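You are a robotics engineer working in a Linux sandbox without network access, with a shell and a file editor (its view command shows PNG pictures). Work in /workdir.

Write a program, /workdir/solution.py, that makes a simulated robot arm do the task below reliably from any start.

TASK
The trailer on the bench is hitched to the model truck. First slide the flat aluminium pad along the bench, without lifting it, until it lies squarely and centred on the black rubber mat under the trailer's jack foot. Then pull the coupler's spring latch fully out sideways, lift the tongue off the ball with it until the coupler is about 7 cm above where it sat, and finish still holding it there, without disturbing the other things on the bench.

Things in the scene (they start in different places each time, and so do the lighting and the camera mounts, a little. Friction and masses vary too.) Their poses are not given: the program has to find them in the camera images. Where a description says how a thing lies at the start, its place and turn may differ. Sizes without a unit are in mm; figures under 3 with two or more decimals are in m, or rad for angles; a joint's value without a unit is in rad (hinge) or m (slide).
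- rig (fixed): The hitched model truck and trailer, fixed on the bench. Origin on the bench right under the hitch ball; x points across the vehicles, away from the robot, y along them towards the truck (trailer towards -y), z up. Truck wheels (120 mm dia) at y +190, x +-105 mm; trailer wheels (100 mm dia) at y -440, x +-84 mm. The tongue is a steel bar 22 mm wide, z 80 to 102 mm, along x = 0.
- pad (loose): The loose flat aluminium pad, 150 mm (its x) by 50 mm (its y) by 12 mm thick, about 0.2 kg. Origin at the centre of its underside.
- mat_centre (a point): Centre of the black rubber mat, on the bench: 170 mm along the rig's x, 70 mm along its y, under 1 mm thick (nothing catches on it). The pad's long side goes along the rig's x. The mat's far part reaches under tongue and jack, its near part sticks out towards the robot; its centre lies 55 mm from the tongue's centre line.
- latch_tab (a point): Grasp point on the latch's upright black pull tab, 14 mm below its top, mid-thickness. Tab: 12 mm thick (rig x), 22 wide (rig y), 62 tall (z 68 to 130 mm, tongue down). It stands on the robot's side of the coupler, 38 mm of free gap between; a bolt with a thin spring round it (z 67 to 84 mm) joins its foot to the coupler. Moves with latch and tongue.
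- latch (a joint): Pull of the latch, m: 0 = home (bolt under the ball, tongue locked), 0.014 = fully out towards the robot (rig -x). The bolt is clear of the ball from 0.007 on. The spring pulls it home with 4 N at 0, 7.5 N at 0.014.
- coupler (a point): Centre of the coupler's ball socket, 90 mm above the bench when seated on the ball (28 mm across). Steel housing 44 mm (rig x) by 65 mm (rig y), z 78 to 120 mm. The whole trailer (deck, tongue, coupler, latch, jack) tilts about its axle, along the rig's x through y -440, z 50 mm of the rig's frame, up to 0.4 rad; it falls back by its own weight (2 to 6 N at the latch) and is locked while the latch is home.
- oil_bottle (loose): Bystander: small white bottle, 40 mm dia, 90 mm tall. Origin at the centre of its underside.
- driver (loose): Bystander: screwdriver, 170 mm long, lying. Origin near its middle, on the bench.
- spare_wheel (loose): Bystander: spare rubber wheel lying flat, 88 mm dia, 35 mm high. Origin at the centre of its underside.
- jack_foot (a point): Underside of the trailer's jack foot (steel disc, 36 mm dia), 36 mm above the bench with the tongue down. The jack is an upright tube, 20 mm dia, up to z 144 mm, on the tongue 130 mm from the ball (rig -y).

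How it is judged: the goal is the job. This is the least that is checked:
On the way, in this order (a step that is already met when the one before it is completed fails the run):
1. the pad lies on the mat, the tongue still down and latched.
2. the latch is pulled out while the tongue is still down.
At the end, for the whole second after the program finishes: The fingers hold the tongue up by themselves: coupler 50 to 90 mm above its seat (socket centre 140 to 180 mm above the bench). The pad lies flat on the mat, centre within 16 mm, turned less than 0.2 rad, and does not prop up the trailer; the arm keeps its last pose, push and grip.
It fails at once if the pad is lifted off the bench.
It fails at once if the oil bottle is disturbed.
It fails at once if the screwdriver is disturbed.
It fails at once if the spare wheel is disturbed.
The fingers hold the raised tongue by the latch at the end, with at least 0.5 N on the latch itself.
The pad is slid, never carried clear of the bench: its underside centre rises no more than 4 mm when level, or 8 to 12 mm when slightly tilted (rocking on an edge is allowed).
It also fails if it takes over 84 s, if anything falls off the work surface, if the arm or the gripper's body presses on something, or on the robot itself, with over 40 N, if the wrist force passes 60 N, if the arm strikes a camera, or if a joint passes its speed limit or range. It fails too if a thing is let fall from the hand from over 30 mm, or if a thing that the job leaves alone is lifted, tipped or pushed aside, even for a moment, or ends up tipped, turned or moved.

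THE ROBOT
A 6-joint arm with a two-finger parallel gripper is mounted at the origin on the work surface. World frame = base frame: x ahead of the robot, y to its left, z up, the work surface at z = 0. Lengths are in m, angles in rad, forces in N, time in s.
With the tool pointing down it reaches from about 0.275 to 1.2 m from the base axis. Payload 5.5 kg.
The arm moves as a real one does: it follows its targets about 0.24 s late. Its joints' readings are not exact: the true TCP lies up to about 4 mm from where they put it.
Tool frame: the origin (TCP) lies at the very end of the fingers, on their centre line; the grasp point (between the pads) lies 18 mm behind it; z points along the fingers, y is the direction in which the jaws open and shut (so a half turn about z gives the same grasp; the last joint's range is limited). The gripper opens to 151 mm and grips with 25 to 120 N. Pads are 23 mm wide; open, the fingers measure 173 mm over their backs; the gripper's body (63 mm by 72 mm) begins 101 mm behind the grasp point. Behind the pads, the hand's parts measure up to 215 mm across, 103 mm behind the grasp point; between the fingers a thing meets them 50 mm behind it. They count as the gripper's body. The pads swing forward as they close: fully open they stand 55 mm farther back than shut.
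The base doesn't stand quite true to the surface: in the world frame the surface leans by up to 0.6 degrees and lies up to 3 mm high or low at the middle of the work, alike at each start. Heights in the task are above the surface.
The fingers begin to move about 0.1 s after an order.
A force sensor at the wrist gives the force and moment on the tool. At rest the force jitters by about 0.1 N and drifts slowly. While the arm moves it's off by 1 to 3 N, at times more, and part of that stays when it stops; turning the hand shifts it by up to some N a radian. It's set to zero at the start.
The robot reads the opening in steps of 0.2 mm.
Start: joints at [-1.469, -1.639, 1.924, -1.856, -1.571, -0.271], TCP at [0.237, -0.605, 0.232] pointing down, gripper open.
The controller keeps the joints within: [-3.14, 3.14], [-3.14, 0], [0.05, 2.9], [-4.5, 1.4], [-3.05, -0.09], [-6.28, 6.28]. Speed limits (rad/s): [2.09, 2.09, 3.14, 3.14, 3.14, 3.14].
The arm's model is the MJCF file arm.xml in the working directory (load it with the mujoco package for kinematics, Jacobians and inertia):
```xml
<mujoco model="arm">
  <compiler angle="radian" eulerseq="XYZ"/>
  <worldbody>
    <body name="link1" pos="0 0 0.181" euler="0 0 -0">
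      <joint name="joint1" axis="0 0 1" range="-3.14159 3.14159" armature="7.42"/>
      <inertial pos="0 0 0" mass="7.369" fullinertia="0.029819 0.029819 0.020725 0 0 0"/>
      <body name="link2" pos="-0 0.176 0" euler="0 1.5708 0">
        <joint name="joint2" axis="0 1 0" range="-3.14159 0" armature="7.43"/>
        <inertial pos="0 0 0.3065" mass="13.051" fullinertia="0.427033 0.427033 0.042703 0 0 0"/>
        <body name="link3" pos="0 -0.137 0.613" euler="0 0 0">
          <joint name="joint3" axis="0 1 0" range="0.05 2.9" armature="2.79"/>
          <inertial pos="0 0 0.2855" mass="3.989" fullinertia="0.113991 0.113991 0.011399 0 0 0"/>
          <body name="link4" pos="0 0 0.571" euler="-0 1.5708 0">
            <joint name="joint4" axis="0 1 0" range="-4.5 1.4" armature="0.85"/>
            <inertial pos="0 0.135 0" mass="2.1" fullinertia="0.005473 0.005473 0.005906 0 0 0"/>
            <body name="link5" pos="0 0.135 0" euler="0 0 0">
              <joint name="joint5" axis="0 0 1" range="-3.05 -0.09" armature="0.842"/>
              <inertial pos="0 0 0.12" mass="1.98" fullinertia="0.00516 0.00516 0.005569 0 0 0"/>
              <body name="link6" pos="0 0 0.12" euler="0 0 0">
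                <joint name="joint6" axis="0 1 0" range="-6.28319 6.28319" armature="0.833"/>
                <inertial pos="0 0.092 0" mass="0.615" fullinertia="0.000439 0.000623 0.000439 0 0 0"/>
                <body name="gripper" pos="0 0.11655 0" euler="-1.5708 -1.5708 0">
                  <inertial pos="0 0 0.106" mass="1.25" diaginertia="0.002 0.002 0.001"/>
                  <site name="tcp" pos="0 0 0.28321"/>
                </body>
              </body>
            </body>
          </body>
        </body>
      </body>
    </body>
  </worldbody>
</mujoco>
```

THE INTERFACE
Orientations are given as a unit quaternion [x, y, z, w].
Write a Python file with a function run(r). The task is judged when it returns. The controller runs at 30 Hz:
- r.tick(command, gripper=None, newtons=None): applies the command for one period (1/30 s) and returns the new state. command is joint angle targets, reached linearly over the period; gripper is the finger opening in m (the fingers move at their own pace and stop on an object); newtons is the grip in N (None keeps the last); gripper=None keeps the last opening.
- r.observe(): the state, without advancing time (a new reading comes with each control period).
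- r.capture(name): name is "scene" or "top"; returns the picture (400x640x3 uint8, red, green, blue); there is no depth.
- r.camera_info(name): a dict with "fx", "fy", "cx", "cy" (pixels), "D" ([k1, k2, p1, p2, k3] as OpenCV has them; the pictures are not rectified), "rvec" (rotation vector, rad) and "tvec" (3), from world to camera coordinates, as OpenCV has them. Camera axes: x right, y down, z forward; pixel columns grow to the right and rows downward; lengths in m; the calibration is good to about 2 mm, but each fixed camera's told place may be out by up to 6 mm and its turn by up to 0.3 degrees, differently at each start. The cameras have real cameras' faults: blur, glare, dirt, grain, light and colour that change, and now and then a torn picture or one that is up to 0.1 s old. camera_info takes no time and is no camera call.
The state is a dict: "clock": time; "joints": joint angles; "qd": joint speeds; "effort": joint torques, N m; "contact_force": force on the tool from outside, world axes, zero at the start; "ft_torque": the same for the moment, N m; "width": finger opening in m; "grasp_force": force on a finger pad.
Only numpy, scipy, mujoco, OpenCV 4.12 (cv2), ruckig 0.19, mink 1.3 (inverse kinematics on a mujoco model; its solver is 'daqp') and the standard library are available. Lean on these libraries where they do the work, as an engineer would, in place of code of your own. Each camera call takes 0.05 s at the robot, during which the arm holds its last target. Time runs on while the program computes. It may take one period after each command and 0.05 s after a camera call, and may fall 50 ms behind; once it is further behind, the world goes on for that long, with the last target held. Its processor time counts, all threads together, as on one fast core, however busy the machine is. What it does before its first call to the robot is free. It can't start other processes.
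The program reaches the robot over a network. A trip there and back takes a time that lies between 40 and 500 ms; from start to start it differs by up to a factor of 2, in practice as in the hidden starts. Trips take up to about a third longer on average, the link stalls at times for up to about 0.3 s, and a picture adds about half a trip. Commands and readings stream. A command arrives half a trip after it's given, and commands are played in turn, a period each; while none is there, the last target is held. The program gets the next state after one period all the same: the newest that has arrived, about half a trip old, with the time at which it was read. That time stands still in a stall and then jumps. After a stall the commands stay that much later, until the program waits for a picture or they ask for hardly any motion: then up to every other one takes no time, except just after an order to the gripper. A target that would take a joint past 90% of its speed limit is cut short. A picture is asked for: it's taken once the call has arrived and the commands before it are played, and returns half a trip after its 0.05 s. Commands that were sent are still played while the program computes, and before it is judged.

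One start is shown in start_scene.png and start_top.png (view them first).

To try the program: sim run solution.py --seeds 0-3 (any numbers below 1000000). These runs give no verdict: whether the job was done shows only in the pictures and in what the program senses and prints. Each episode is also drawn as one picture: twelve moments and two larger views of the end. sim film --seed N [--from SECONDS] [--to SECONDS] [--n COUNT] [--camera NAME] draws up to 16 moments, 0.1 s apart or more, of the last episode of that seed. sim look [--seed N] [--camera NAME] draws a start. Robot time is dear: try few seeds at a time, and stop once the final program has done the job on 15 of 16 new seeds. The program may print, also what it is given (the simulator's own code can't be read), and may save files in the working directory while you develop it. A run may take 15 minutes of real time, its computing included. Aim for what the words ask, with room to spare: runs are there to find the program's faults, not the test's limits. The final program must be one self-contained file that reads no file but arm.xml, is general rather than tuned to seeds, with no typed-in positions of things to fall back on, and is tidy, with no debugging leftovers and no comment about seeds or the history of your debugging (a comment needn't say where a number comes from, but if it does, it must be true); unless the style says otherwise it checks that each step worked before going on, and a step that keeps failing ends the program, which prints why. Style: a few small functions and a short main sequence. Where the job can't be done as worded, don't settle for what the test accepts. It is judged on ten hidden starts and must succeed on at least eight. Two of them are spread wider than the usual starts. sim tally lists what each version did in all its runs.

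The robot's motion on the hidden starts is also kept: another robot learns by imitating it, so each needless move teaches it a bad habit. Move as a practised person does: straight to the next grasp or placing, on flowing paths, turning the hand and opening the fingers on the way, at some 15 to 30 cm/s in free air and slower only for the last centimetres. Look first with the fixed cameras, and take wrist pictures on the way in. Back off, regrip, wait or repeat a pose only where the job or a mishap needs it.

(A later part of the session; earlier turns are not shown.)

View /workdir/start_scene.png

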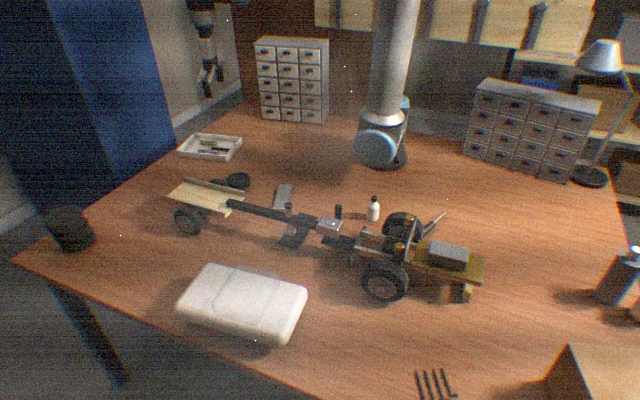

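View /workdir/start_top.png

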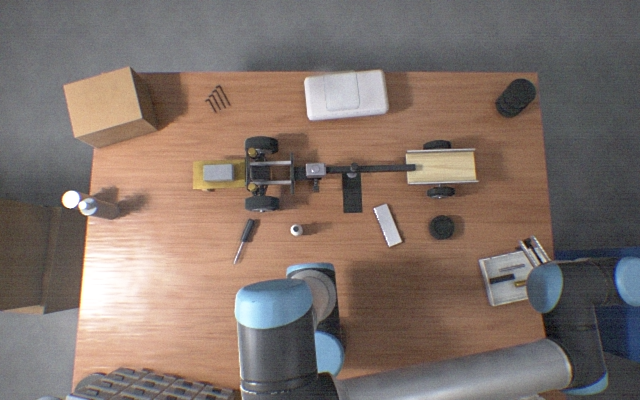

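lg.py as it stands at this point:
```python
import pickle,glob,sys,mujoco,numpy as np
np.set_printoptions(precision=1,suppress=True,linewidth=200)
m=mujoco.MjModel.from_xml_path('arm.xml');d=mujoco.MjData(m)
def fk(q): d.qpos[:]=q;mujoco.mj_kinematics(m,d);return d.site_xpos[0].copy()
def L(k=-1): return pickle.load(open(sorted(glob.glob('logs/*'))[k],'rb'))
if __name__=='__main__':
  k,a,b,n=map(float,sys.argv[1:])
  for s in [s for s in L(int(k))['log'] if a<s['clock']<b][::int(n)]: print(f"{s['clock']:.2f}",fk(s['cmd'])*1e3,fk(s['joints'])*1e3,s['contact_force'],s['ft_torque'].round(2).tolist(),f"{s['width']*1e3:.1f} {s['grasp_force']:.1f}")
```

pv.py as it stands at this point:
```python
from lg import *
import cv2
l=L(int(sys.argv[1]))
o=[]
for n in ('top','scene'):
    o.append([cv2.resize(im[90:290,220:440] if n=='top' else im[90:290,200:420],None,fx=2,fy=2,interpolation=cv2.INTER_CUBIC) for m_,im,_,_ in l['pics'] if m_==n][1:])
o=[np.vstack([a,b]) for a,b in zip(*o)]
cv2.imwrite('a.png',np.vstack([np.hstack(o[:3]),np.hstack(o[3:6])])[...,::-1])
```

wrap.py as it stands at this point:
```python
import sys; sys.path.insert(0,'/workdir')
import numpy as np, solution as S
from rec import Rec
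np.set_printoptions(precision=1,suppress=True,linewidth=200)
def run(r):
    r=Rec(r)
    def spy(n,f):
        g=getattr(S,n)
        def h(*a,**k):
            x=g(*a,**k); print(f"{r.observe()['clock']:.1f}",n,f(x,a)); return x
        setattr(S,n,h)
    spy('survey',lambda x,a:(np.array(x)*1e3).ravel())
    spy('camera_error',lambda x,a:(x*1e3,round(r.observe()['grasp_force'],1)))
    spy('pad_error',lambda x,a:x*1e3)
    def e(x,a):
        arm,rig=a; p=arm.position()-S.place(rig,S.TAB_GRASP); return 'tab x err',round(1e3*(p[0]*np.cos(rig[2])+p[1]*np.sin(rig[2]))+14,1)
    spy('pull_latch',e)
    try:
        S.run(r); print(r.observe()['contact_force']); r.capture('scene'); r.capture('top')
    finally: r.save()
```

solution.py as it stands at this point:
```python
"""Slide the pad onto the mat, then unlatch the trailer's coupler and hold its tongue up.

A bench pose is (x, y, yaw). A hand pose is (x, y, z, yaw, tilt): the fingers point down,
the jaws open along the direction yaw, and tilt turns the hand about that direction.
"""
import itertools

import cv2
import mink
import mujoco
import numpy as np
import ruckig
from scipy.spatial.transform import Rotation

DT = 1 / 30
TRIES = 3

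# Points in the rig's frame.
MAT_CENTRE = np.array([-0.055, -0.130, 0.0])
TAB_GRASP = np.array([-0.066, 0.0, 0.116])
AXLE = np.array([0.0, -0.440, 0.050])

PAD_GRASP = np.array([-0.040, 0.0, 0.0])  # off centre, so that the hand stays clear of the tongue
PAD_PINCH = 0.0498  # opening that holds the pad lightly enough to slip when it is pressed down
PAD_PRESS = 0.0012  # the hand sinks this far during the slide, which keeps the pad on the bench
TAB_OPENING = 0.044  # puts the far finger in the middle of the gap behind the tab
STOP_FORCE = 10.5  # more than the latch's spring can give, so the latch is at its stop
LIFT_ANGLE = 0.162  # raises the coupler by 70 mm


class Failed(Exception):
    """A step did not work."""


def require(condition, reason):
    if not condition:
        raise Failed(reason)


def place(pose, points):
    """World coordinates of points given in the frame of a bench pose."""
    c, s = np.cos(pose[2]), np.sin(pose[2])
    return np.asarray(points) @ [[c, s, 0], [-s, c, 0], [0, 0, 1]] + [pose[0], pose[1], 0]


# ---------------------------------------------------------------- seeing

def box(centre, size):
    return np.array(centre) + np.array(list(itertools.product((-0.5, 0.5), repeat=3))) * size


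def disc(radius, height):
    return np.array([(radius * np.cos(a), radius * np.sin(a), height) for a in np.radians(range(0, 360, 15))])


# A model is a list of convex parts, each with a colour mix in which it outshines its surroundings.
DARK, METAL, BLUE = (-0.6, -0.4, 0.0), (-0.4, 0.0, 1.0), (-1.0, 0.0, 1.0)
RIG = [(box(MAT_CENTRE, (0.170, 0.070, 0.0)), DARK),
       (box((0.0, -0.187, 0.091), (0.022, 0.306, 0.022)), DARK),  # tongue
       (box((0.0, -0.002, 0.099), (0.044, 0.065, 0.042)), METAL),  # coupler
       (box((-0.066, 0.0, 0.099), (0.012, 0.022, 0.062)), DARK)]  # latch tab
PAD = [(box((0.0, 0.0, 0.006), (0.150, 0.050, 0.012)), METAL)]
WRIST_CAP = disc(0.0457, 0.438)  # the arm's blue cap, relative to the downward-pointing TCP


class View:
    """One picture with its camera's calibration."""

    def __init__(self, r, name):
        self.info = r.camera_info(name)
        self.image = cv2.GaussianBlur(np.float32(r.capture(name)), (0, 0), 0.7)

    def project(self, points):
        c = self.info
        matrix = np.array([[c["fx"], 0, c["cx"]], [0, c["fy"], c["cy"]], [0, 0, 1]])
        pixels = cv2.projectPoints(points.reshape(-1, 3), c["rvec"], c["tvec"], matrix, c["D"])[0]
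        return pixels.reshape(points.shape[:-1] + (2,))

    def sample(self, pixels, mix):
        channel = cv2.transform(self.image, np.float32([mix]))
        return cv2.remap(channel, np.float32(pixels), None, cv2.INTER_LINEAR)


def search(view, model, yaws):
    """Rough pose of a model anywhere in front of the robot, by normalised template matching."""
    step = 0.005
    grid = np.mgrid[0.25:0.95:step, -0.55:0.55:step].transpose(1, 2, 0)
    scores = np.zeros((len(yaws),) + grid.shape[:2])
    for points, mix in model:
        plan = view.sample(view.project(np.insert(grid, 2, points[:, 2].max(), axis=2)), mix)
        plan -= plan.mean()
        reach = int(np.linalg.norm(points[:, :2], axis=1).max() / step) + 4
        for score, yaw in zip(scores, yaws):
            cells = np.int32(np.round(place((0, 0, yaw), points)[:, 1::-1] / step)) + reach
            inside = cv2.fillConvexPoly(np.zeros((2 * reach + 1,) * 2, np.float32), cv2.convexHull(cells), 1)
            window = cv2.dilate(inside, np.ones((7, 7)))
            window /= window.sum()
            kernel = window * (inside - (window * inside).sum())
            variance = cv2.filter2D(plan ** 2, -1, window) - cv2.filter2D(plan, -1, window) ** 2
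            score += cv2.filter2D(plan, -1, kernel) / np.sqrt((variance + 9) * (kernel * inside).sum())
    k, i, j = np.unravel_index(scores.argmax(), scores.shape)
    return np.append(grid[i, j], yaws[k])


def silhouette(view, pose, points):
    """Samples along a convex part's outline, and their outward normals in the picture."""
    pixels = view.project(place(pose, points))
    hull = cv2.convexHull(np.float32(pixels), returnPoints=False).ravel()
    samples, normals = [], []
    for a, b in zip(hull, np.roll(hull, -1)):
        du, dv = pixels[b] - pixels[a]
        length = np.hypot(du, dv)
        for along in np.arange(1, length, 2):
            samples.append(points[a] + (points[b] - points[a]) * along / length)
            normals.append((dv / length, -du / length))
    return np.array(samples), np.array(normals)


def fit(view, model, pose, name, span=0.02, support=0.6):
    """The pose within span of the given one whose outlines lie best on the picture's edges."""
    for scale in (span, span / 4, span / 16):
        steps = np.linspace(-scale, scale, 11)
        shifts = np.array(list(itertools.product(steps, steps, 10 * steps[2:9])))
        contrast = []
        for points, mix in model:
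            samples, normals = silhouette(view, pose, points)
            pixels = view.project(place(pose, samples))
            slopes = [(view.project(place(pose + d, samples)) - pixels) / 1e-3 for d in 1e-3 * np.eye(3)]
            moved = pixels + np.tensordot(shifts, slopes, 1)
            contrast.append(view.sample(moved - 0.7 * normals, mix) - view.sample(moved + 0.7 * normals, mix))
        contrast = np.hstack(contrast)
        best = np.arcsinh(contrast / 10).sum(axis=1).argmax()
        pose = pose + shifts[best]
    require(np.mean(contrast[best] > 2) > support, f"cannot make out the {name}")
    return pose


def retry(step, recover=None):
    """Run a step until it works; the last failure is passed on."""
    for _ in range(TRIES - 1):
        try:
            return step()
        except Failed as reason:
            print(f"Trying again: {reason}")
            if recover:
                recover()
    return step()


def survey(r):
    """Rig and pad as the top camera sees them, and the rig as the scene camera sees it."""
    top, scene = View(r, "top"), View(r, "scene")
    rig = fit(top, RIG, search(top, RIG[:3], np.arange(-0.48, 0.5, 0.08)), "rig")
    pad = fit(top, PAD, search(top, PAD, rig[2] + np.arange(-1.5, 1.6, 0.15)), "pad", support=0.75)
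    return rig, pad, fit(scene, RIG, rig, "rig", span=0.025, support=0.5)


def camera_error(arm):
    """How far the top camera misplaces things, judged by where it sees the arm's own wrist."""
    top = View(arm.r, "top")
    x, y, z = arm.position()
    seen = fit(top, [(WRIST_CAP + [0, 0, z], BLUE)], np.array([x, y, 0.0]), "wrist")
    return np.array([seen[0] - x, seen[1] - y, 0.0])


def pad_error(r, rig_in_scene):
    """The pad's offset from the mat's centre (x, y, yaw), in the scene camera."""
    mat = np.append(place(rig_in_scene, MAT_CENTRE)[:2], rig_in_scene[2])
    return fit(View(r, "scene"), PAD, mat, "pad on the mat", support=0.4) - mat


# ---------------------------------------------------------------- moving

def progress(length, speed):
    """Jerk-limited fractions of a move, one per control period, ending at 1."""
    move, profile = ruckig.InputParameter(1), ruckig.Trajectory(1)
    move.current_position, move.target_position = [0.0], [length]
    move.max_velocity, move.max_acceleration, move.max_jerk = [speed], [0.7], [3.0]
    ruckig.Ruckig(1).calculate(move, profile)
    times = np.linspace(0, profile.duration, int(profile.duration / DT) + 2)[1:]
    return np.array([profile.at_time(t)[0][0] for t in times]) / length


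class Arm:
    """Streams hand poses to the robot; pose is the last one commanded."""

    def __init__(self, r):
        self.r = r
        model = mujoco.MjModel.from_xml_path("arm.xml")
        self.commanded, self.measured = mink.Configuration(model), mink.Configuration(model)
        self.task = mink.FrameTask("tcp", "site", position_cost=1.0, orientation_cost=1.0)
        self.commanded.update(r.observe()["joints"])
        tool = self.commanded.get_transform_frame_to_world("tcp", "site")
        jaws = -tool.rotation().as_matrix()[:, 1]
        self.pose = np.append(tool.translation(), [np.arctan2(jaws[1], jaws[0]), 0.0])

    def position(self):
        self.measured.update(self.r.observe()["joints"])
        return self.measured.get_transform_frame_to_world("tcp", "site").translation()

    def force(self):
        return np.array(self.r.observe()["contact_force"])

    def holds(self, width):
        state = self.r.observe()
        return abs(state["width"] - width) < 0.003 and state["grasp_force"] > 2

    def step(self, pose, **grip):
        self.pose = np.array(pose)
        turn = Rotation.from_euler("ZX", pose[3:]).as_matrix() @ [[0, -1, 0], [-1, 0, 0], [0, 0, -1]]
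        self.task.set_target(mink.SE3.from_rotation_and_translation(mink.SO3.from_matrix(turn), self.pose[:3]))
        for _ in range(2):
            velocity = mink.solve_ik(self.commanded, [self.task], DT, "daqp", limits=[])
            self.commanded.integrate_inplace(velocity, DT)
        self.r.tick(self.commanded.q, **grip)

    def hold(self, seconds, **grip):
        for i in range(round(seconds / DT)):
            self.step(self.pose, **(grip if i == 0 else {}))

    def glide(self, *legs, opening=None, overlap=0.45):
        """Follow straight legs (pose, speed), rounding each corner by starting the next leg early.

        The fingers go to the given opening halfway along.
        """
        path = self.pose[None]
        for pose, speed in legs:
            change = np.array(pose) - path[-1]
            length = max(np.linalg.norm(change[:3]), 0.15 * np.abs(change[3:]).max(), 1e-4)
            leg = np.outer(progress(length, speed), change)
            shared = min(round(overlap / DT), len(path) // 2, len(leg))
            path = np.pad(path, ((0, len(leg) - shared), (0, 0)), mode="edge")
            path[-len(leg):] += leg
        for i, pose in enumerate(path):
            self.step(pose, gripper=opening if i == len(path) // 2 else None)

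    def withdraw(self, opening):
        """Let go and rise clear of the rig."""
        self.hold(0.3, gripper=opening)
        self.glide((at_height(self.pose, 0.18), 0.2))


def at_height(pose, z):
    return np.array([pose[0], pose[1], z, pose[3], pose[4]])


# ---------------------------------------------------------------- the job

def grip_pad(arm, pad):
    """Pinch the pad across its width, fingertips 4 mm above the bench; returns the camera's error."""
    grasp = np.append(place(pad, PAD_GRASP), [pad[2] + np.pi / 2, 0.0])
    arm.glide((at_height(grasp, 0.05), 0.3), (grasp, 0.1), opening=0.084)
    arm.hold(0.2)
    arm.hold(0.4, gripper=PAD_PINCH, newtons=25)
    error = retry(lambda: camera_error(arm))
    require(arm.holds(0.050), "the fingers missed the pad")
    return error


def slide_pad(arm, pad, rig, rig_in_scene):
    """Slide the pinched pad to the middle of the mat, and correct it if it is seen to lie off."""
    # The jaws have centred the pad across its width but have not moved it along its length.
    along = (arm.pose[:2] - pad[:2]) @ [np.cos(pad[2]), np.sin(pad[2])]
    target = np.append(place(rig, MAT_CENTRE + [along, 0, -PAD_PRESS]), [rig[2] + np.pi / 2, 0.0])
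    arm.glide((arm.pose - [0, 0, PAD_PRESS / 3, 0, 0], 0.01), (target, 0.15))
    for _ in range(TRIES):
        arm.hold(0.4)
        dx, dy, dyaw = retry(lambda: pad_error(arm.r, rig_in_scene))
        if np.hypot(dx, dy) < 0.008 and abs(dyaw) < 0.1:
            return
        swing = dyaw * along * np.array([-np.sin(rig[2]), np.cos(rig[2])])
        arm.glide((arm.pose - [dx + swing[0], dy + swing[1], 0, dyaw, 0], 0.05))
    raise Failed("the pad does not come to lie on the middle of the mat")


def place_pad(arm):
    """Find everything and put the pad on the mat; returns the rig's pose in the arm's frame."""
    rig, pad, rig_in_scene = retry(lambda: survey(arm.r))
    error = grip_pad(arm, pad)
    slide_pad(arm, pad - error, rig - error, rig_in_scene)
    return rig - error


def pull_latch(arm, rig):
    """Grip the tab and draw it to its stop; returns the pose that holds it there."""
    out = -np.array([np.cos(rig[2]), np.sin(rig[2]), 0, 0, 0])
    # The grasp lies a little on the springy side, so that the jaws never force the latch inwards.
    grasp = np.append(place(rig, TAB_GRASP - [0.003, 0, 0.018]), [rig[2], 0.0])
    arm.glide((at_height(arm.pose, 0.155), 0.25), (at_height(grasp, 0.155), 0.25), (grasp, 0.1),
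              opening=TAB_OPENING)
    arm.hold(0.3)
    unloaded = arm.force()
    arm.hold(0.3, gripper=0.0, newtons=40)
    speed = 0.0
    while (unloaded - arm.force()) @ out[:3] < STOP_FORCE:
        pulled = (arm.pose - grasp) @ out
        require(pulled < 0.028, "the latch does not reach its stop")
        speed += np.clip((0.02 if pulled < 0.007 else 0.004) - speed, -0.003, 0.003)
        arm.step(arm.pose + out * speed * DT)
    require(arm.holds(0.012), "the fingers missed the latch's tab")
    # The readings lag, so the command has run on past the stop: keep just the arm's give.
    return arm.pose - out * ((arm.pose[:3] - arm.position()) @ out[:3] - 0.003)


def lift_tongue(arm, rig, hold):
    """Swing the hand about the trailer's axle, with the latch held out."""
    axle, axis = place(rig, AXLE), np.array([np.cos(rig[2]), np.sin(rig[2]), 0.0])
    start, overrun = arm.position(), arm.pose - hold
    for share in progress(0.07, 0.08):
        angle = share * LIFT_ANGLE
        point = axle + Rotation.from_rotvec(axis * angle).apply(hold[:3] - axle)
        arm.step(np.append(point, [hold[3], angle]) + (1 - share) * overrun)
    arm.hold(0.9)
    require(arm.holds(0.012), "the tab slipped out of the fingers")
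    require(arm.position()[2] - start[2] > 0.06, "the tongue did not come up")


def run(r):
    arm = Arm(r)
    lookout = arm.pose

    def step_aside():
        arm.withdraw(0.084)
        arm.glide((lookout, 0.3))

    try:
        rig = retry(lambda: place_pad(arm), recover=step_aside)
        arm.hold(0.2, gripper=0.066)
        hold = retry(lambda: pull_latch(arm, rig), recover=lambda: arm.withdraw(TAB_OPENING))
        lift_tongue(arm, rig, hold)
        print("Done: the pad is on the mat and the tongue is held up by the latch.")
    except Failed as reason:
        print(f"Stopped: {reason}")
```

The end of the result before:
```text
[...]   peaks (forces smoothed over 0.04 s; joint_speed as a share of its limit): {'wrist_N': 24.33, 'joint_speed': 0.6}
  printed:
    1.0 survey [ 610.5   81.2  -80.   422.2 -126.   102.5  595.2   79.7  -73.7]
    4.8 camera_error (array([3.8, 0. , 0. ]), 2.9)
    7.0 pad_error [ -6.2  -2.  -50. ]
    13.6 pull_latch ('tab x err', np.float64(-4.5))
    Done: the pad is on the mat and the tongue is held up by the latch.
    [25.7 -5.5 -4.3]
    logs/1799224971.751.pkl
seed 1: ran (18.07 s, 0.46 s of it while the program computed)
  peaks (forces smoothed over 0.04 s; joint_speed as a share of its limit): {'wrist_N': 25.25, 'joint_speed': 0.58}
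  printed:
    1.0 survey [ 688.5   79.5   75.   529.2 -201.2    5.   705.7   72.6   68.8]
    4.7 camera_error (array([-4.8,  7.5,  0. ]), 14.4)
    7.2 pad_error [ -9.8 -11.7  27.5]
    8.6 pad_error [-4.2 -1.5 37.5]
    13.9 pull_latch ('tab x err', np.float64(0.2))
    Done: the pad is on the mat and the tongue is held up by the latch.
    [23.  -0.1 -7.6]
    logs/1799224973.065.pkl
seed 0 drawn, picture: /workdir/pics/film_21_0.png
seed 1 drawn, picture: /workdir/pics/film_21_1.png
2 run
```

```bash
cd /workdir; python lg.py -2 3.5 18 5; echo;  python lg.py -1 3.5 9 4
cat > pv.py <<'E'
from lg import *
import cv2, solution as S
class R:
    def __init__(s,l,im): s.l=l;s.im=im
    def camera_info(s,n): return s.l['info'][n]
    def capture(s,n): return s.im[n]
def setup(l):
    P=l['pics']; x=S.survey(R(l,{'top':P[0][1],'scene':P[1][1]}))
    return x,[p[1] for p in P[2:] if p[0]=='scene'],P[-1][1]
def crop(v,pose,c,f=5):
    im=cv2.resize(v.raw,None,fx=f,fy=f,interpolation=cv2.INTER_CUBIC)
    if pose is not None:
      for q in v.project(S.place(pose,S.silhouette(v,pose,S.PAD[0][0])[0])): cv2.circle(im,tuple(np.int32((q+.5)*f)),1,(0,255,0),-1)
    u,w=np.int32(v.project(np.array([[*c[:2],0.02]]))[0]*f); return im[w-150:w+150,u-150:u+150]
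if __name__=='__main__':
  rows=[]
  for k in range(-int(sys.argv[1]),0):
    l=L(k); (rig,pad,rs),sc,top=setup(l); o=[]
    mat=np.append(S.place(rs,S.MAT_CENTRE)[:2],rs[2]);es=[]
    for im in (sc[0],sc[-1]):
        r=R(l,{'scene':im}); v=S.View(r,'scene');v.raw=im
        e=S.pad_error(r,rs); es.append(e*1e3); o.append(crop(v,mat+e,mat))
    print(k,*es)
    v=S.View(R(l,{'top':top}),'top');v.raw=top;o.append(crop(v,None,S.place(rig,S.MAT_CENTRE)))
    rows.append(np.hstack(o))
  if len(rows)%2: rows.append(rows[0]*0)
  cv2.imwrite('a.png',np.vstack([np.hstack(rows[i:i+2]) for i in range(0,len(rows),2)])[...,::-1])
E
python pv.py 2
```

View /workdir/a.png

```text
3.53 [ 382.5 -130.1   18.3] [ 375.3 -158.7   58.1] [-5.5 -1.6 -1.3] [0.09, 0.17, 0.06] 84.1 0.0
3.69 [ 382.5 -130.1    4. ] [ 379.9 -141.6   43. ] [-6.6 -2.8 -0. ] [0.03, 0.19, 0.07] 84.1 0.0
3.87 [ 382.5 -130.1    0. ] [ 381.9 -133.8   25.7] [-6.3 -2.7 -0.5] [-0.05, 0.21, 0.06] 84.1 0.0
4.03 [ 382.5 -130.1   -0. ] [ 382.3 -131.4   12.1] [-6.9 -2.3 -0.5] [-0.07, 0.22, 0.06] 84.1 0.0
4.20 [ 382.5 -130.1    0. ] [ 382.4 -130.4    4. ] [-6.5 -3.2 -0.1] [-0.09, 0.21, 0.05] 84.1 0.0
4.37 [ 382.5 -130.1    0. ] [ 382.4 -130.2    1.3] [-6.9 -3.1 -0.7] [-0.12, 0.23, 0.05] 84.1 0.0
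4.83 [ 382.5 -130.1    0. ] [ 382.6 -130.2    0.2] [-8.  -2.5  4.4] [0.25, 0.66, 0.09] 49.9 2.9
4.99 [ 382.9 -129.8   -0.4] [ 382.6 -130.2    0.2] [-8.1 -2.4  5. ] [0.33, 0.75, 0.09] 49.9 2.9
5.16 [ 390.  -124.7   -0.4] [ 382.7 -130.3    0.2] [-8.2 -2.7  4.5] [0.19, 0.65, 0.09] 49.9 2.9
5.33 [ 407.7 -111.8   -0.6] [ 383.6 -129.7   -0.1] [-8.4 -4.2  3.8] [-0.44, 0.77, 0.06] 49.9 2.8
5.49 [427.8 -97.2  -0.7] [ 389.3 -125.8   -0.1] [-8.6 -4.8  4.9] [-0.49, 0.8, 0.04] 49.9 2.8
5.67 [447.9 -82.6  -0.8] [ 403.3 -115.8   -0.1] [-7.1 -4.   4.6] [-0.45, 0.69, 0.03] 49.9 2.7
5.83 [468.1 -68.1  -1. ] [ 421.2 -103.2   -0.1] [-7.3 -4.2  3.6] [-0.4, 0.65, 0.04] 49.9 2.7
6.00 [488.  -53.6  -1.1] [440.6 -89.3  -0.2] [-6.7 -2.8  4.8] [-0.41, 0.65, 0.04] 49.9 2.8
6.16 [502.2 -43.4  -1.2] [459.6 -75.6  -0.2] [-8.3 -3.3  5.5] [-0.43, 0.71, 0.03] 49.9 2.9
6.32 [505.4 -41.1  -1.2] [478.2 -62.1  -0.3] [-8.3 -3.8  6.5] [-0.42, 0.69, 0.03] 49.9 2.9
6.48 [505.4 -41.   -1.2] [493.7 -50.7  -0.5] [-7.6 -3.1  5.4] [-0.37, 0.6, 0.03] 49.9 2.9
6.67 [505.4 -41.   -1.2] [501.9 -44.3  -0.8] [-6.6 -2.8  4.9] [-0.38, 0.6, 0.03] 49.9 2.9
7.12 [505.4 -41.   -1.2] [505.6 -41.4  -0.9] [-7.9 -3.   5.6] [-0.44, 0.75, 0.03] 49.9 3.0
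7.28 [505.4 -41.   -1.2] [505.7 -41.4  -0.9] [-7.6 -2.8  5.6] [-0.44, 0.75, 0.03] 49.9 3.0
7.45 [505.4 -41.    1. ] [505.4 -41.1  -1.2] [-6.2 -2.2 -0.1] [-0.08, 0.21, 0.04] 65.8 0.0
7.62 [505.4 -41.   16.1] [505.4 -41.   -1.1] [-6.2 -2.1 -0.7] [-0.08, 0.2, 0.06] 66.0 0.0
7.78 [505.4 -41.   48.6] [505.3 -41.    1.4] [-5.8 -1.6 -1.2] [-0.06, 0.2, 0.05] 66.0 0.0
7.96 [505.4 -41.   89.2] [505.3 -41.   14. ] [-6.6 -2.1 -0.9] [-0.07, 0.22, 0.05] 66.0 0.0
8.12 [505.4 -41.  126.5] [505.8 -41.2  38.9] [-6.9 -2.  -0.4] [-0.07, 0.21, 0.05] 66.0 0.0
8.29 [506.3 -37.6 148.9] [506.5 -41.6  73.3] [-5.3 -2.4 -0.6] [-0.08, 0.21, 0.04] 66.0 0.0
8.46 [509.5 -25.  154.9] [506.9 -41.4 108.6] [-6.6 -2.4  0.8] [-0.11, 0.2, 0.05] 66.0 0.0
8.62 [514.8  -4.2 155. ] [507.3 -38.2 134.8] [-6.2 -3.8  0. ] [-0.16, 0.22, 0.05] 66.0 0.0
8.79 [520.5  18.3 155. ] [509.4 -28.3 148. ] [-4.8 -2.   0.3] [-0.14, 0.22, 0.04] 66.0 0.0
8.95 [526.3  40.9 155. ] [513.2 -12.5 152.7] [-6.5 -2.3 -0.5] [-0.08, 0.17, 0.03] 64.5 0.0
9.12 [531.9  63.  155. ] [518.6   9.  154.3] [-2.9 -0.4  0.8] [-0.02, 0.11, 0.01] 44.1 0.0
9.28 [536.1  79.5 152.9] [523.9  29.8 154.8] [-1.2 -0.3 -0.2] [-0.01, 0.04, 0.01] 44.1 0.0
9.45 [537.8  86.1 141. ] [529.5  51.5 154.9] [0.3 0.3 1. ] [0.04, -0.04, -0.01] 44.1 0.0
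9.62 [538.   86.8 124.9] [534.   69.4 153. ] [2.9 0.1 0.7] [0.1, -0.1, -0.01] 44.1 0.0
9.79 [538.   86.8 109. ] [536.7  80.2 145.8] [ 1.6 -0.   0.4] [0.05, -0.1, -0.0] 44.1 0.0
9.96 [538.   86.8  99.1] [537.7  84.6 133.4] [ 1.6 -0.9 -0.4] [-0.01, -0.09, -0.01] 44.1 0.0
10.12 [538.   86.8  98. ] [538.   86.  119.5] [ 3.2 -0.8 -0.8] [-0.02, -0.11, -0.0] 44.1 0.0
10.29 [538.   86.8  98. ] [538.   86.6 106.8] [ 2.4 -1.3 -0.4] [-0.03, -0.1, -0.0] 44.1 0.0
10.46 [538.   86.8  98. ] [537.9  86.7 100.9] [ 2.5 -0.7 -0.5] [-0.02, -0.09, -0.01] 44.1 0.0
10.62 [538.   86.8  98. ] [537.9  86.8  99. ] [ 2.4 -1.   0. ] [-0.03, -0.09, -0.01] 44.1 0.0
10.78 [537.4  86.8  98. ] [538.   86.8  98.3] [ 2.2 -1.1  0.1] [-0.03, -0.09, 0.01] 27.1 0.0
10.95 [534.5  87.   98. ] [537.8  86.8  98.4] [-8.6  0.1 15.3] [0.39, 4.31, 0.2] 10.5 39.4
11.12 [531.2  87.3  98. ] [537.4  86.8  98.4] [-3.  -0.9  9.7] [0.08, 1.93, 0.18] 10.5 39.1
11.29 [528.9  87.5  98. ] [536.   86.8  98.5] [ 6.2 -1.9  0.6] [-0.32, -1.79, 0.15] 10.3 39.4
11.46 [528.2  87.5  98. ] [533.3  87.   98.5] [ 7.6 -2.   0.1] [-0.39, -2.05, 0.14] 10.3 39.4
11.62 [527.5  87.6  98. ] [531.   87.2  98.5] [ 7.6 -2.   0.2] [-0.44, -2.26, 0.16] 10.3 39.4
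11.79 [526.9  87.7  98. ] [529.7  87.3  98.5] [ 8.4 -2.1 -0.6] [-0.47, -2.39, 0.15] 10.3 39.5
11.95 [526.2  87.7  98. ] [528.8  87.4  98.5] [ 9.1 -2.2 -0.8] [-0.49, -2.49, 0.15] 10.3 39.5
12.12 [525.5  87.8  98. ] [528.1  87.4  98.5] [ 9.  -2.2 -0.8] [-0.5, -2.54, 0.15] 10.3 39.5
12.29 [524.9  87.8  98. ] [527.4  87.5  98.5] [ 8.8 -2.  -0.9] [-0.52, -2.62, 0.15] 10.3 39.5
12.46 [524.2  87.9  98. ] [526.7  87.5  98.5] [ 8.7 -1.9 -1. ] [-0.53, -2.67, 0.15] 10.3 39.5
12.62 [523.6  87.9  98. ] [526.1  87.6  98.5] [ 9.3 -2.1 -1.1] [-0.55, -2.74, 0.15] 10.3 39.5
12.79 [522.9  88.   98. ] [525.4  87.6  98.5] [ 9.5 -1.8 -1.2] [-0.56, -2.81, 0.16] 10.3 39.5
12.96 [522.2  88.   98. ] [524.7  87.7  98.5] [ 9.8 -2.4 -1.1] [-0.59, -2.86, 0.14] 10.3 39.5
13.12 [521.6  88.1  98. ] [524.1  87.7  98.5] [ 9.8 -2.3 -1.3] [-0.6, -2.93, 0.15] 10.3 39.5
13.28 [520.9  88.1  98. ] [523.5  87.8  98.6] [ 9.8 -2.7 -1.6] [-0.63, -2.99, 0.15] 10.3 39.5
13.46 [520.2  88.2  98. ] [522.8  87.8  98.6] [ 9.6 -2.3 -1.6] [-0.64, -3.04, 0.15] 10.3 39.5
13.61 [519.8  88.2  98.1] [522.5  87.8  98.7] [14.  -2.7 -3.9] [-0.78, -4.71, 0.13] 10.3 39.6
13.79 [519.8  87.6 103.7] [522.2  87.8  99. ] [17.3 -3.3 -4.1] [-0.9, -6.03, 0.13] 10.3 39.7
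13.95 [519.6  85.8 116.4] [522.   87.8  99.6] [18.8 -3.2 -4.2] [-0.99, -6.78, 0.14] 10.3 39.7
14.12 [519.3  83.7 129.5] [521.9  87.2 104.1] [20.6 -2.9 -4.5] [-1.06, -7.29, 0.06] 10.3 39.7
14.29 [519.1  81.1 142.6] [521.8  85.9 113.6] [21.3 -2.4 -4. ] [-0.95, -7.47, -0.11] 10.3 39.7
14.45 [518.8  78.1 155.5] [521.7  84.1 124.8] [21.7 -2.3 -4.3] [-0.92, -7.71, -0.32] 10.3 39.7
14.62 [518.5  75.4 166.2] [521.5  81.6 138.2] [22.7 -2.8 -3.9] [-1.04, -8.07, -0.61] 10.3 39.7
14.79 [518.5  74.8 168.3] [521.3  78.7 151. ] [23.8 -2.8 -3. ] [-1.26, -8.39, -0.9] 10.3 39.7
14.94 [518.5  74.8 168.3] [521.2  76.3 160.8] [23.6 -3.7 -3.2] [-1.55, -8.44, -1.11] 10.3 39.7
15.12 [518.5  74.8 168.3] [521.   74.8 166.8] [24.5 -4.2 -3.2] [-2.02, -8.7, -1.28] 10.3 39.8
15.29 [518.5  74.8 168.3] [521.   74.2 168.9] [25.2 -4.8 -3.8] [-2.31, -8.91, -1.36] 10.3 39.7
15.46 [518.5  74.8 168.3] [521.   74.1 169.6] [25.8 -5.2 -3.8] [-2.46, -9.09, -1.41] 10.3 39.7
15.62 [518.5  74.8 168.3] [521.   74.  169.8] [25.9 -5.6 -4. ] [-2.5, -9.11, -1.41] 10.3 39.7

3.52 [ 489.3 -201.4    8.8] [ 480.8 -217.    49.9] [0.7 5.3 0.3] [0.17, -0.11, 0.09] 84.1 0.0
3.65 [ 489.3 -201.4    1.2] [ 485.8 -208.2   36.6] [ 1.8  5.  -0.9] [0.11, -0.06, 0.09] 84.1 0.0
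3.78 [ 489.3 -201.4    0. ] [ 488.  -204.3   23.4] [ 2.1  5.5 -0.1] [0.06, -0.05, 0.09] 84.1 0.0
3.92 [ 489.3 -201.4    0. ] [ 488.8 -202.6   12.2] [ 1.   5.  -0.9] [0.04, -0.03, 0.08] 84.1 0.0
4.03 [ 489.3 -201.4   -0. ] [ 489.  -201.9    5.9] [ 1.3  5.1 -0.8] [0.04, -0.01, 0.08] 84.1 0.0
4.18 [ 489.3 -201.4   -0. ] [ 489.1 -201.6    2.1] [ 1.6  4.6 -0.2] [0.02, -0.01, 0.08] 84.1 0.0
4.32 [ 489.3 -201.4   -0. ] [ 489.2 -201.5    0.8] [ 1.7  4.6 -0.3] [0.02, -0.02, 0.09] 77.6 0.0
4.75 [ 489.3 -201.4   -0. ] [ 489.6 -201.8    0.5] [-0.7  5.9  9.1] [0.51, 0.81, 0.12] 50.3 14.4
4.90 [ 489.6 -201.1   -0.4] [ 489.6 -201.8    0.5] [-0.8  5.8  9.5] [0.51, 0.82, 0.11] 50.3 14.4
5.03 [ 493.1 -196.9   -0.4] [ 489.6 -201.8    0.5] [-0.9  5.9 10.2] [0.57, 0.87, 0.12] 50.3 14.5
5.15 [ 502.5 -185.6   -0.5] [ 489.8 -201.8    0.4] [-1.7  5.1 12.6] [0.3, 1.2, 0.12] 50.3 14.6
5.30 [ 514.9 -170.8   -0.6] [ 491.4 -200.5    0.4] [-0.7  2.4 11.1] [-0.59, 0.7, 0.04] 50.3 14.9
5.43 [ 527.5 -155.8   -0.7] [ 496.2 -195.     0.4] [-0.5  1.9 11. ] [-0.65, 0.72, 0.03] 50.3 14.9
5.57 [ 540.1 -140.8   -0.8] [ 504.7 -185.1    0.4] [ 1.1  2.9 12.6] [-0.63, 0.7, 0.04] 50.3 15.0
5.70 [ 552.7 -125.8   -0.8] [ 515.6 -172.3    0.3] [-0.8  2.2 12.1] [-0.61, 0.7, 0.03] 50.3 15.0
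5.83 [ 565.3 -110.7   -0.9] [ 526.8 -159.2    0.3] [-0.7  2.8 12.9] [-0.64, 0.72, 0.04] 50.3 15.1
5.97 [577.9 -95.7  -1. ] [ 540.  -143.7    0.3] [-1.6  2.4 13.4] [-0.64, 0.74, 0.04] 50.3 15.1
6.10 [590.3 -81.   -1.1] [ 552.6 -128.8    0.3] [-0.8  3.  14.5] [-0.67, 0.78, 0.03] 50.3 15.2
6.23 [599.7 -69.7  -1.2] [ 565.2 -113.9    0.2] [-0.9  3.5 15.4] [-0.71, 0.81, 0.04] 50.3 15.2
6.37 [603.3 -65.5  -1.2] [577.7 -99.    0.2] [-0.9  2.7 15.2] [-0.72, 0.83, 0.03] 50.3 15.3
6.50 [603.6 -65.1  -1.2] [589.2 -85.3   0.2] [ 0.   2.2 16.4] [-0.68, 0.8, 0.03] 50.3 15.3
6.63 [603.6 -65.1  -1.2] [597.4 -75.4   0.2] [ 0.   2.7 17.9] [-0.7, 0.81, 0.03] 50.3 15.4
6.77 [603.6 -65.1  -1.2] [601.7 -70.    0.1] [-0.6  2.2 18.6] [-0.78, 0.88, 0.03] 50.3 15.4
7.22 [603.6 -65.1  -1.2] [604.8 -66.2   0.1] [-0.7  2.  18.8] [-0.85, 0.94, 0.03] 50.3 15.5
7.35 [604.2 -64.2  -1.2] [604.9 -66.1   0.1] [-0.9  1.9 18.8] [-0.86, 0.95, 0.03] 50.3 15.5
7.49 [607.4 -59.9  -1.2] [605.  -66.    0.1] [-0.9  2.  18.8] [-0.87, 0.97, 0.02] 50.3 15.5
7.62 [611.2 -54.8  -1.2] [605.2 -65.7   0.1] [-1.2  1.8 18.8] [-0.97, 1.06, 0.02] 50.3 15.5
7.76 [613.1 -52.2  -1.2] [606.6 -63.9   0.1] [-0.9  1.1 19.7] [-0.97, 1.04, 0.03] 50.3 15.5
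7.89 [613.2 -52.1  -1.2] [609.2 -60.4   0.1] [-0.9  1.9 18.5] [-0.94, 1.0, 0.03] 50.3 15.4
8.03 [613.2 -52.1  -1.2] [611.8 -56.8   0.1] [-0.8  2.6 18.8] [-0.9, 0.95, 0.03] 50.3 15.4
8.16 [613.2 -52.1  -1.2] [613.4 -54.6   0.1] [-0.4  2.3 18.7] [-0.91, 0.96, 0.03] 50.3 15.5
8.62 [613.2 -52.1  -1.2] [614.6 -53.1   0.1] [-1.2  1.9 18.9] [-0.95, 0.97, 0.03] 50.3 15.5
8.75 [613.2 -52.1  -1.2] [614.6 -53.    0.1] [-1.1  1.9 19. ] [-0.95, 0.99, 0.03] 50.3 15.5
8.88 [613.2 -52.1  -0.7] [613.7 -52.4  -0.7] [ 0.8  4.7 -0.1] [0.06, 0.06, 0.09] 59.3 0.0
-2 [ -6.2  -2.  -50. ] [ -3.5  -2.3 -27.5]
-1 [ -9.8 -11.7  27.5] [  -3.2    7.  -110. ]
```

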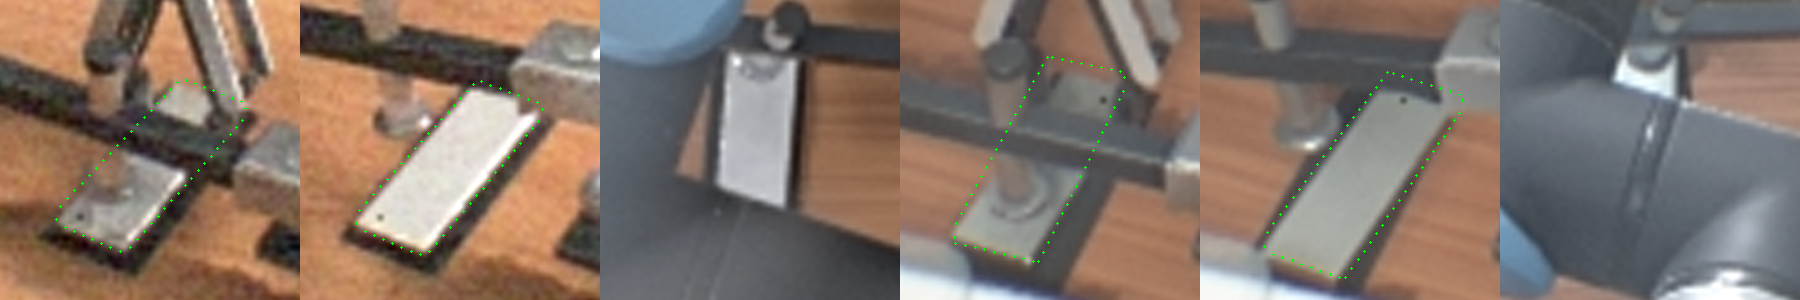

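```bash
cd /workdir; python - <<'E'
s=open('solution.py').read()
def rep(a,b):
    global s
    assert a in s,a
    s=s.replace(a,b)
rep('''PAD_PINCH = 0.0498  # opening that holds the pad lightly enough to slip when it is pressed down
PAD_PRESS = 0.0012 ''','''PAD_PINCH = 0.049  # opening that just squeezes the pad
PAD_GRIP = 7.0  # light enough for the pad to slip in the fingers when it is pressed down
GRIP_STIFFNESS = 11e3  # N of grip per m of commanded opening
PAD_PRESS = 0.0009 ''')
rep('''"the fingers missed the pad")
''','''"the fingers missed the pad")
    arm.step(arm.pose, gripper=PAD_PINCH + (arm.r.observe()["grasp_force"] - PAD_GRIP) / GRIP_STIFFNESS)
''')
rep("out[:3] - 0.003)","out[:3] - 0.0015)")
rep('''    for share in progress(0.07, 0.08):
''','''    for share in progress(0.07, 0.08):
        overrun = 0.6 * overrun
''')
rep("(1 - share) * overrun","overrun")
rep("TAB_GRASP - [0.003,","TAB_GRASP - [0.005,")
rep("TAB_OPENING = 0.044","TAB_OPENING = 0.046")
rep('''WRIST_CAP =''','''PAD_ON_MAT = [(box((0.0, 0.0, 0.012), (0.150, 0.050, 0.0)), (-0.1, 0.0, 1.0))]
WRIST_CAP =''')
rep('"scene"), PAD, mat','"scene"), PAD_ON_MAT, mat')
open('solution.py','w').write(s)
E
sed -i 's/S.PAD\[0\]/S.PAD_ON_MAT[0]/' pv.py; python pv.py 2
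cat > go.sh <<'E'
for s in "$@"; do sim run wrap.py --seeds $s | grep -v -e drawn -e '1 run' -e printed -e logs/ | sed 's/(forces.*limit)//;s/np.float64//'; done
E
sh go.sh 2 4 5 6 7 9; python pv.py 8
```

View /workdir/a.png

```text
-2 [4. 0. 0.] [  4.8   0.5 -20. ]
-1 [ -0.2  -4.  -75. ] [  8.8   8.5 -92.5]
seed 2: ran (17.69 s, 0.45 s of it while the program computed)
  peaks : {'wrist_N': 17.13, 'joint_speed': 0.59}
    1.0 survey [ 674.8   78.7  -67.5  484.2 -149.3 -425.   671.    85.9  -61.2]
    4.9 camera_error (array([ 5.5, -0.5,  0. ]), 13.9)
    7.2 pad_error [  2.5   0.  -32.5]
    13.5 pull_latch ('tab x err', (-5.3))
    Done: the pad is on the mat and the tongue is held up by the latch.
    [15.5 -3.4 -5.3]
seed 4: ran (16.8 s, 0.45 s of it while the program computed)
  peaks : {'wrist_N': 18.79, 'joint_speed': 0.6}
    0.9 survey [ 614.8   59.2  -72.5  421.5 -200.  -332.5  616.    60.2  -66.2]
    4.6 camera_error (array([-5.5,  0.5,  0. ]), 15.3)
    7.1 pad_error [  1.8  -2.3 -15. ]
    12.8 pull_latch ('tab x err', (-3.4))
    Done: the pad is on the mat and the tongue is held up by the latch.
    [17.1 -2.3 -6.8]
seed 5: ran (17.37 s, 0.44 s of it while the program computed)
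  peaks : {'wrist_N': 18.25, 'joint_speed': 0.6}
    0.9 survey [ 635.2  197.   -40.   436.8  -67.8 -395.   634.6  194.2  -27.5]
    4.9 camera_error (array([-0.8,  0. ,  0. ]), 13.2)
    7.4 pad_error [  2.2  -2.8 -12.5]
    13.3 pull_latch ('tab x err', (-3.8))
    Done: the pad is on the mat and the tongue is held up by the latch.
    [17.6 -3.7 -6. ]
seed 6: ran (16.83 s, 0.43 s of it while the program computed)
  peaks : {'wrist_N': 18.29, 'joint_speed': 0.59}
    0.9 survey [ 684.    98.5  -12.5  515.  -148.8 -155.   690.9  100.4   -9.4]
    4.7 camera_error (array([-3.2, -2. ,  0. ]), 16.8)
    7.1 pad_error [ 2. -4. 85.]
    12.8 pull_latch ('tab x err', (-3.2))
    Done: the pad is on the mat and the tongue is held up by the latch.
    [16.4 -1.7 -5.2]
seed 7: ran (16.94 s, 0.42 s of it while the program computed)
  peaks : {'wrist_N': 20.5, 'joint_speed': 0.61}
    0.9 survey [ 581.8    2.3  -42.5  390.  -215.5  217.5  578.9    6.6  -45.6]
    4.3 camera_error (array([-2.2, -1.3,  0. ]), 14.7)
    6.7 pad_error [ 1.8 -1.3 30. ]
    12.9 pull_latch ('tab x err', (-4.2))
    Done: the pad is on the mat and the tongue is held up by the latch.
    [16.9 -3.6 -5.2]
seed 9: ran (16.44 s, 0.45 s of it while the program computed)
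  peaks : {'wrist_N': 18.66, 'joint_speed': 0.6}
    0.9 survey [ 613.5    0.2   37.5  450.  -229.5  377.5  605.7    4.3   53.1]
    4.3 camera_error (array([5.8, 3.3, 0. ]), 14.8)
    6.5 pad_error [ 3.  -2.5 -5. ]
    12.5 pull_latch ('tab x err', (-4.4))
    Done: the pad is on the mat and the tongue is held up by the latch.
    [17.5 -3.3 -6.5]
-8 [4. 0. 0.] [  4.8   0.5 -20. ]
-7 [ -0.2  -4.  -75. ] [  8.8   8.5 -92.5]
-6 [  2.5   0.  -32.5] [  4.   -0.5 -30. ]
-5 [  1.8  -2.3 -15. ] [ 1.2 -2.5 15. ]
-4 [  2.2  -2.8 -12.5] [  4.   -1.8 -10. ]
-3 [ 2. -4. 85.] [ 2.   0.3 -7.5]
-2 [ 1.8 -1.3 30. ] [ 0.8 -0.5 27.5]
-1 [ 3.  -2.5 -5. ] [ 3.2 -2.3  0. ]
```

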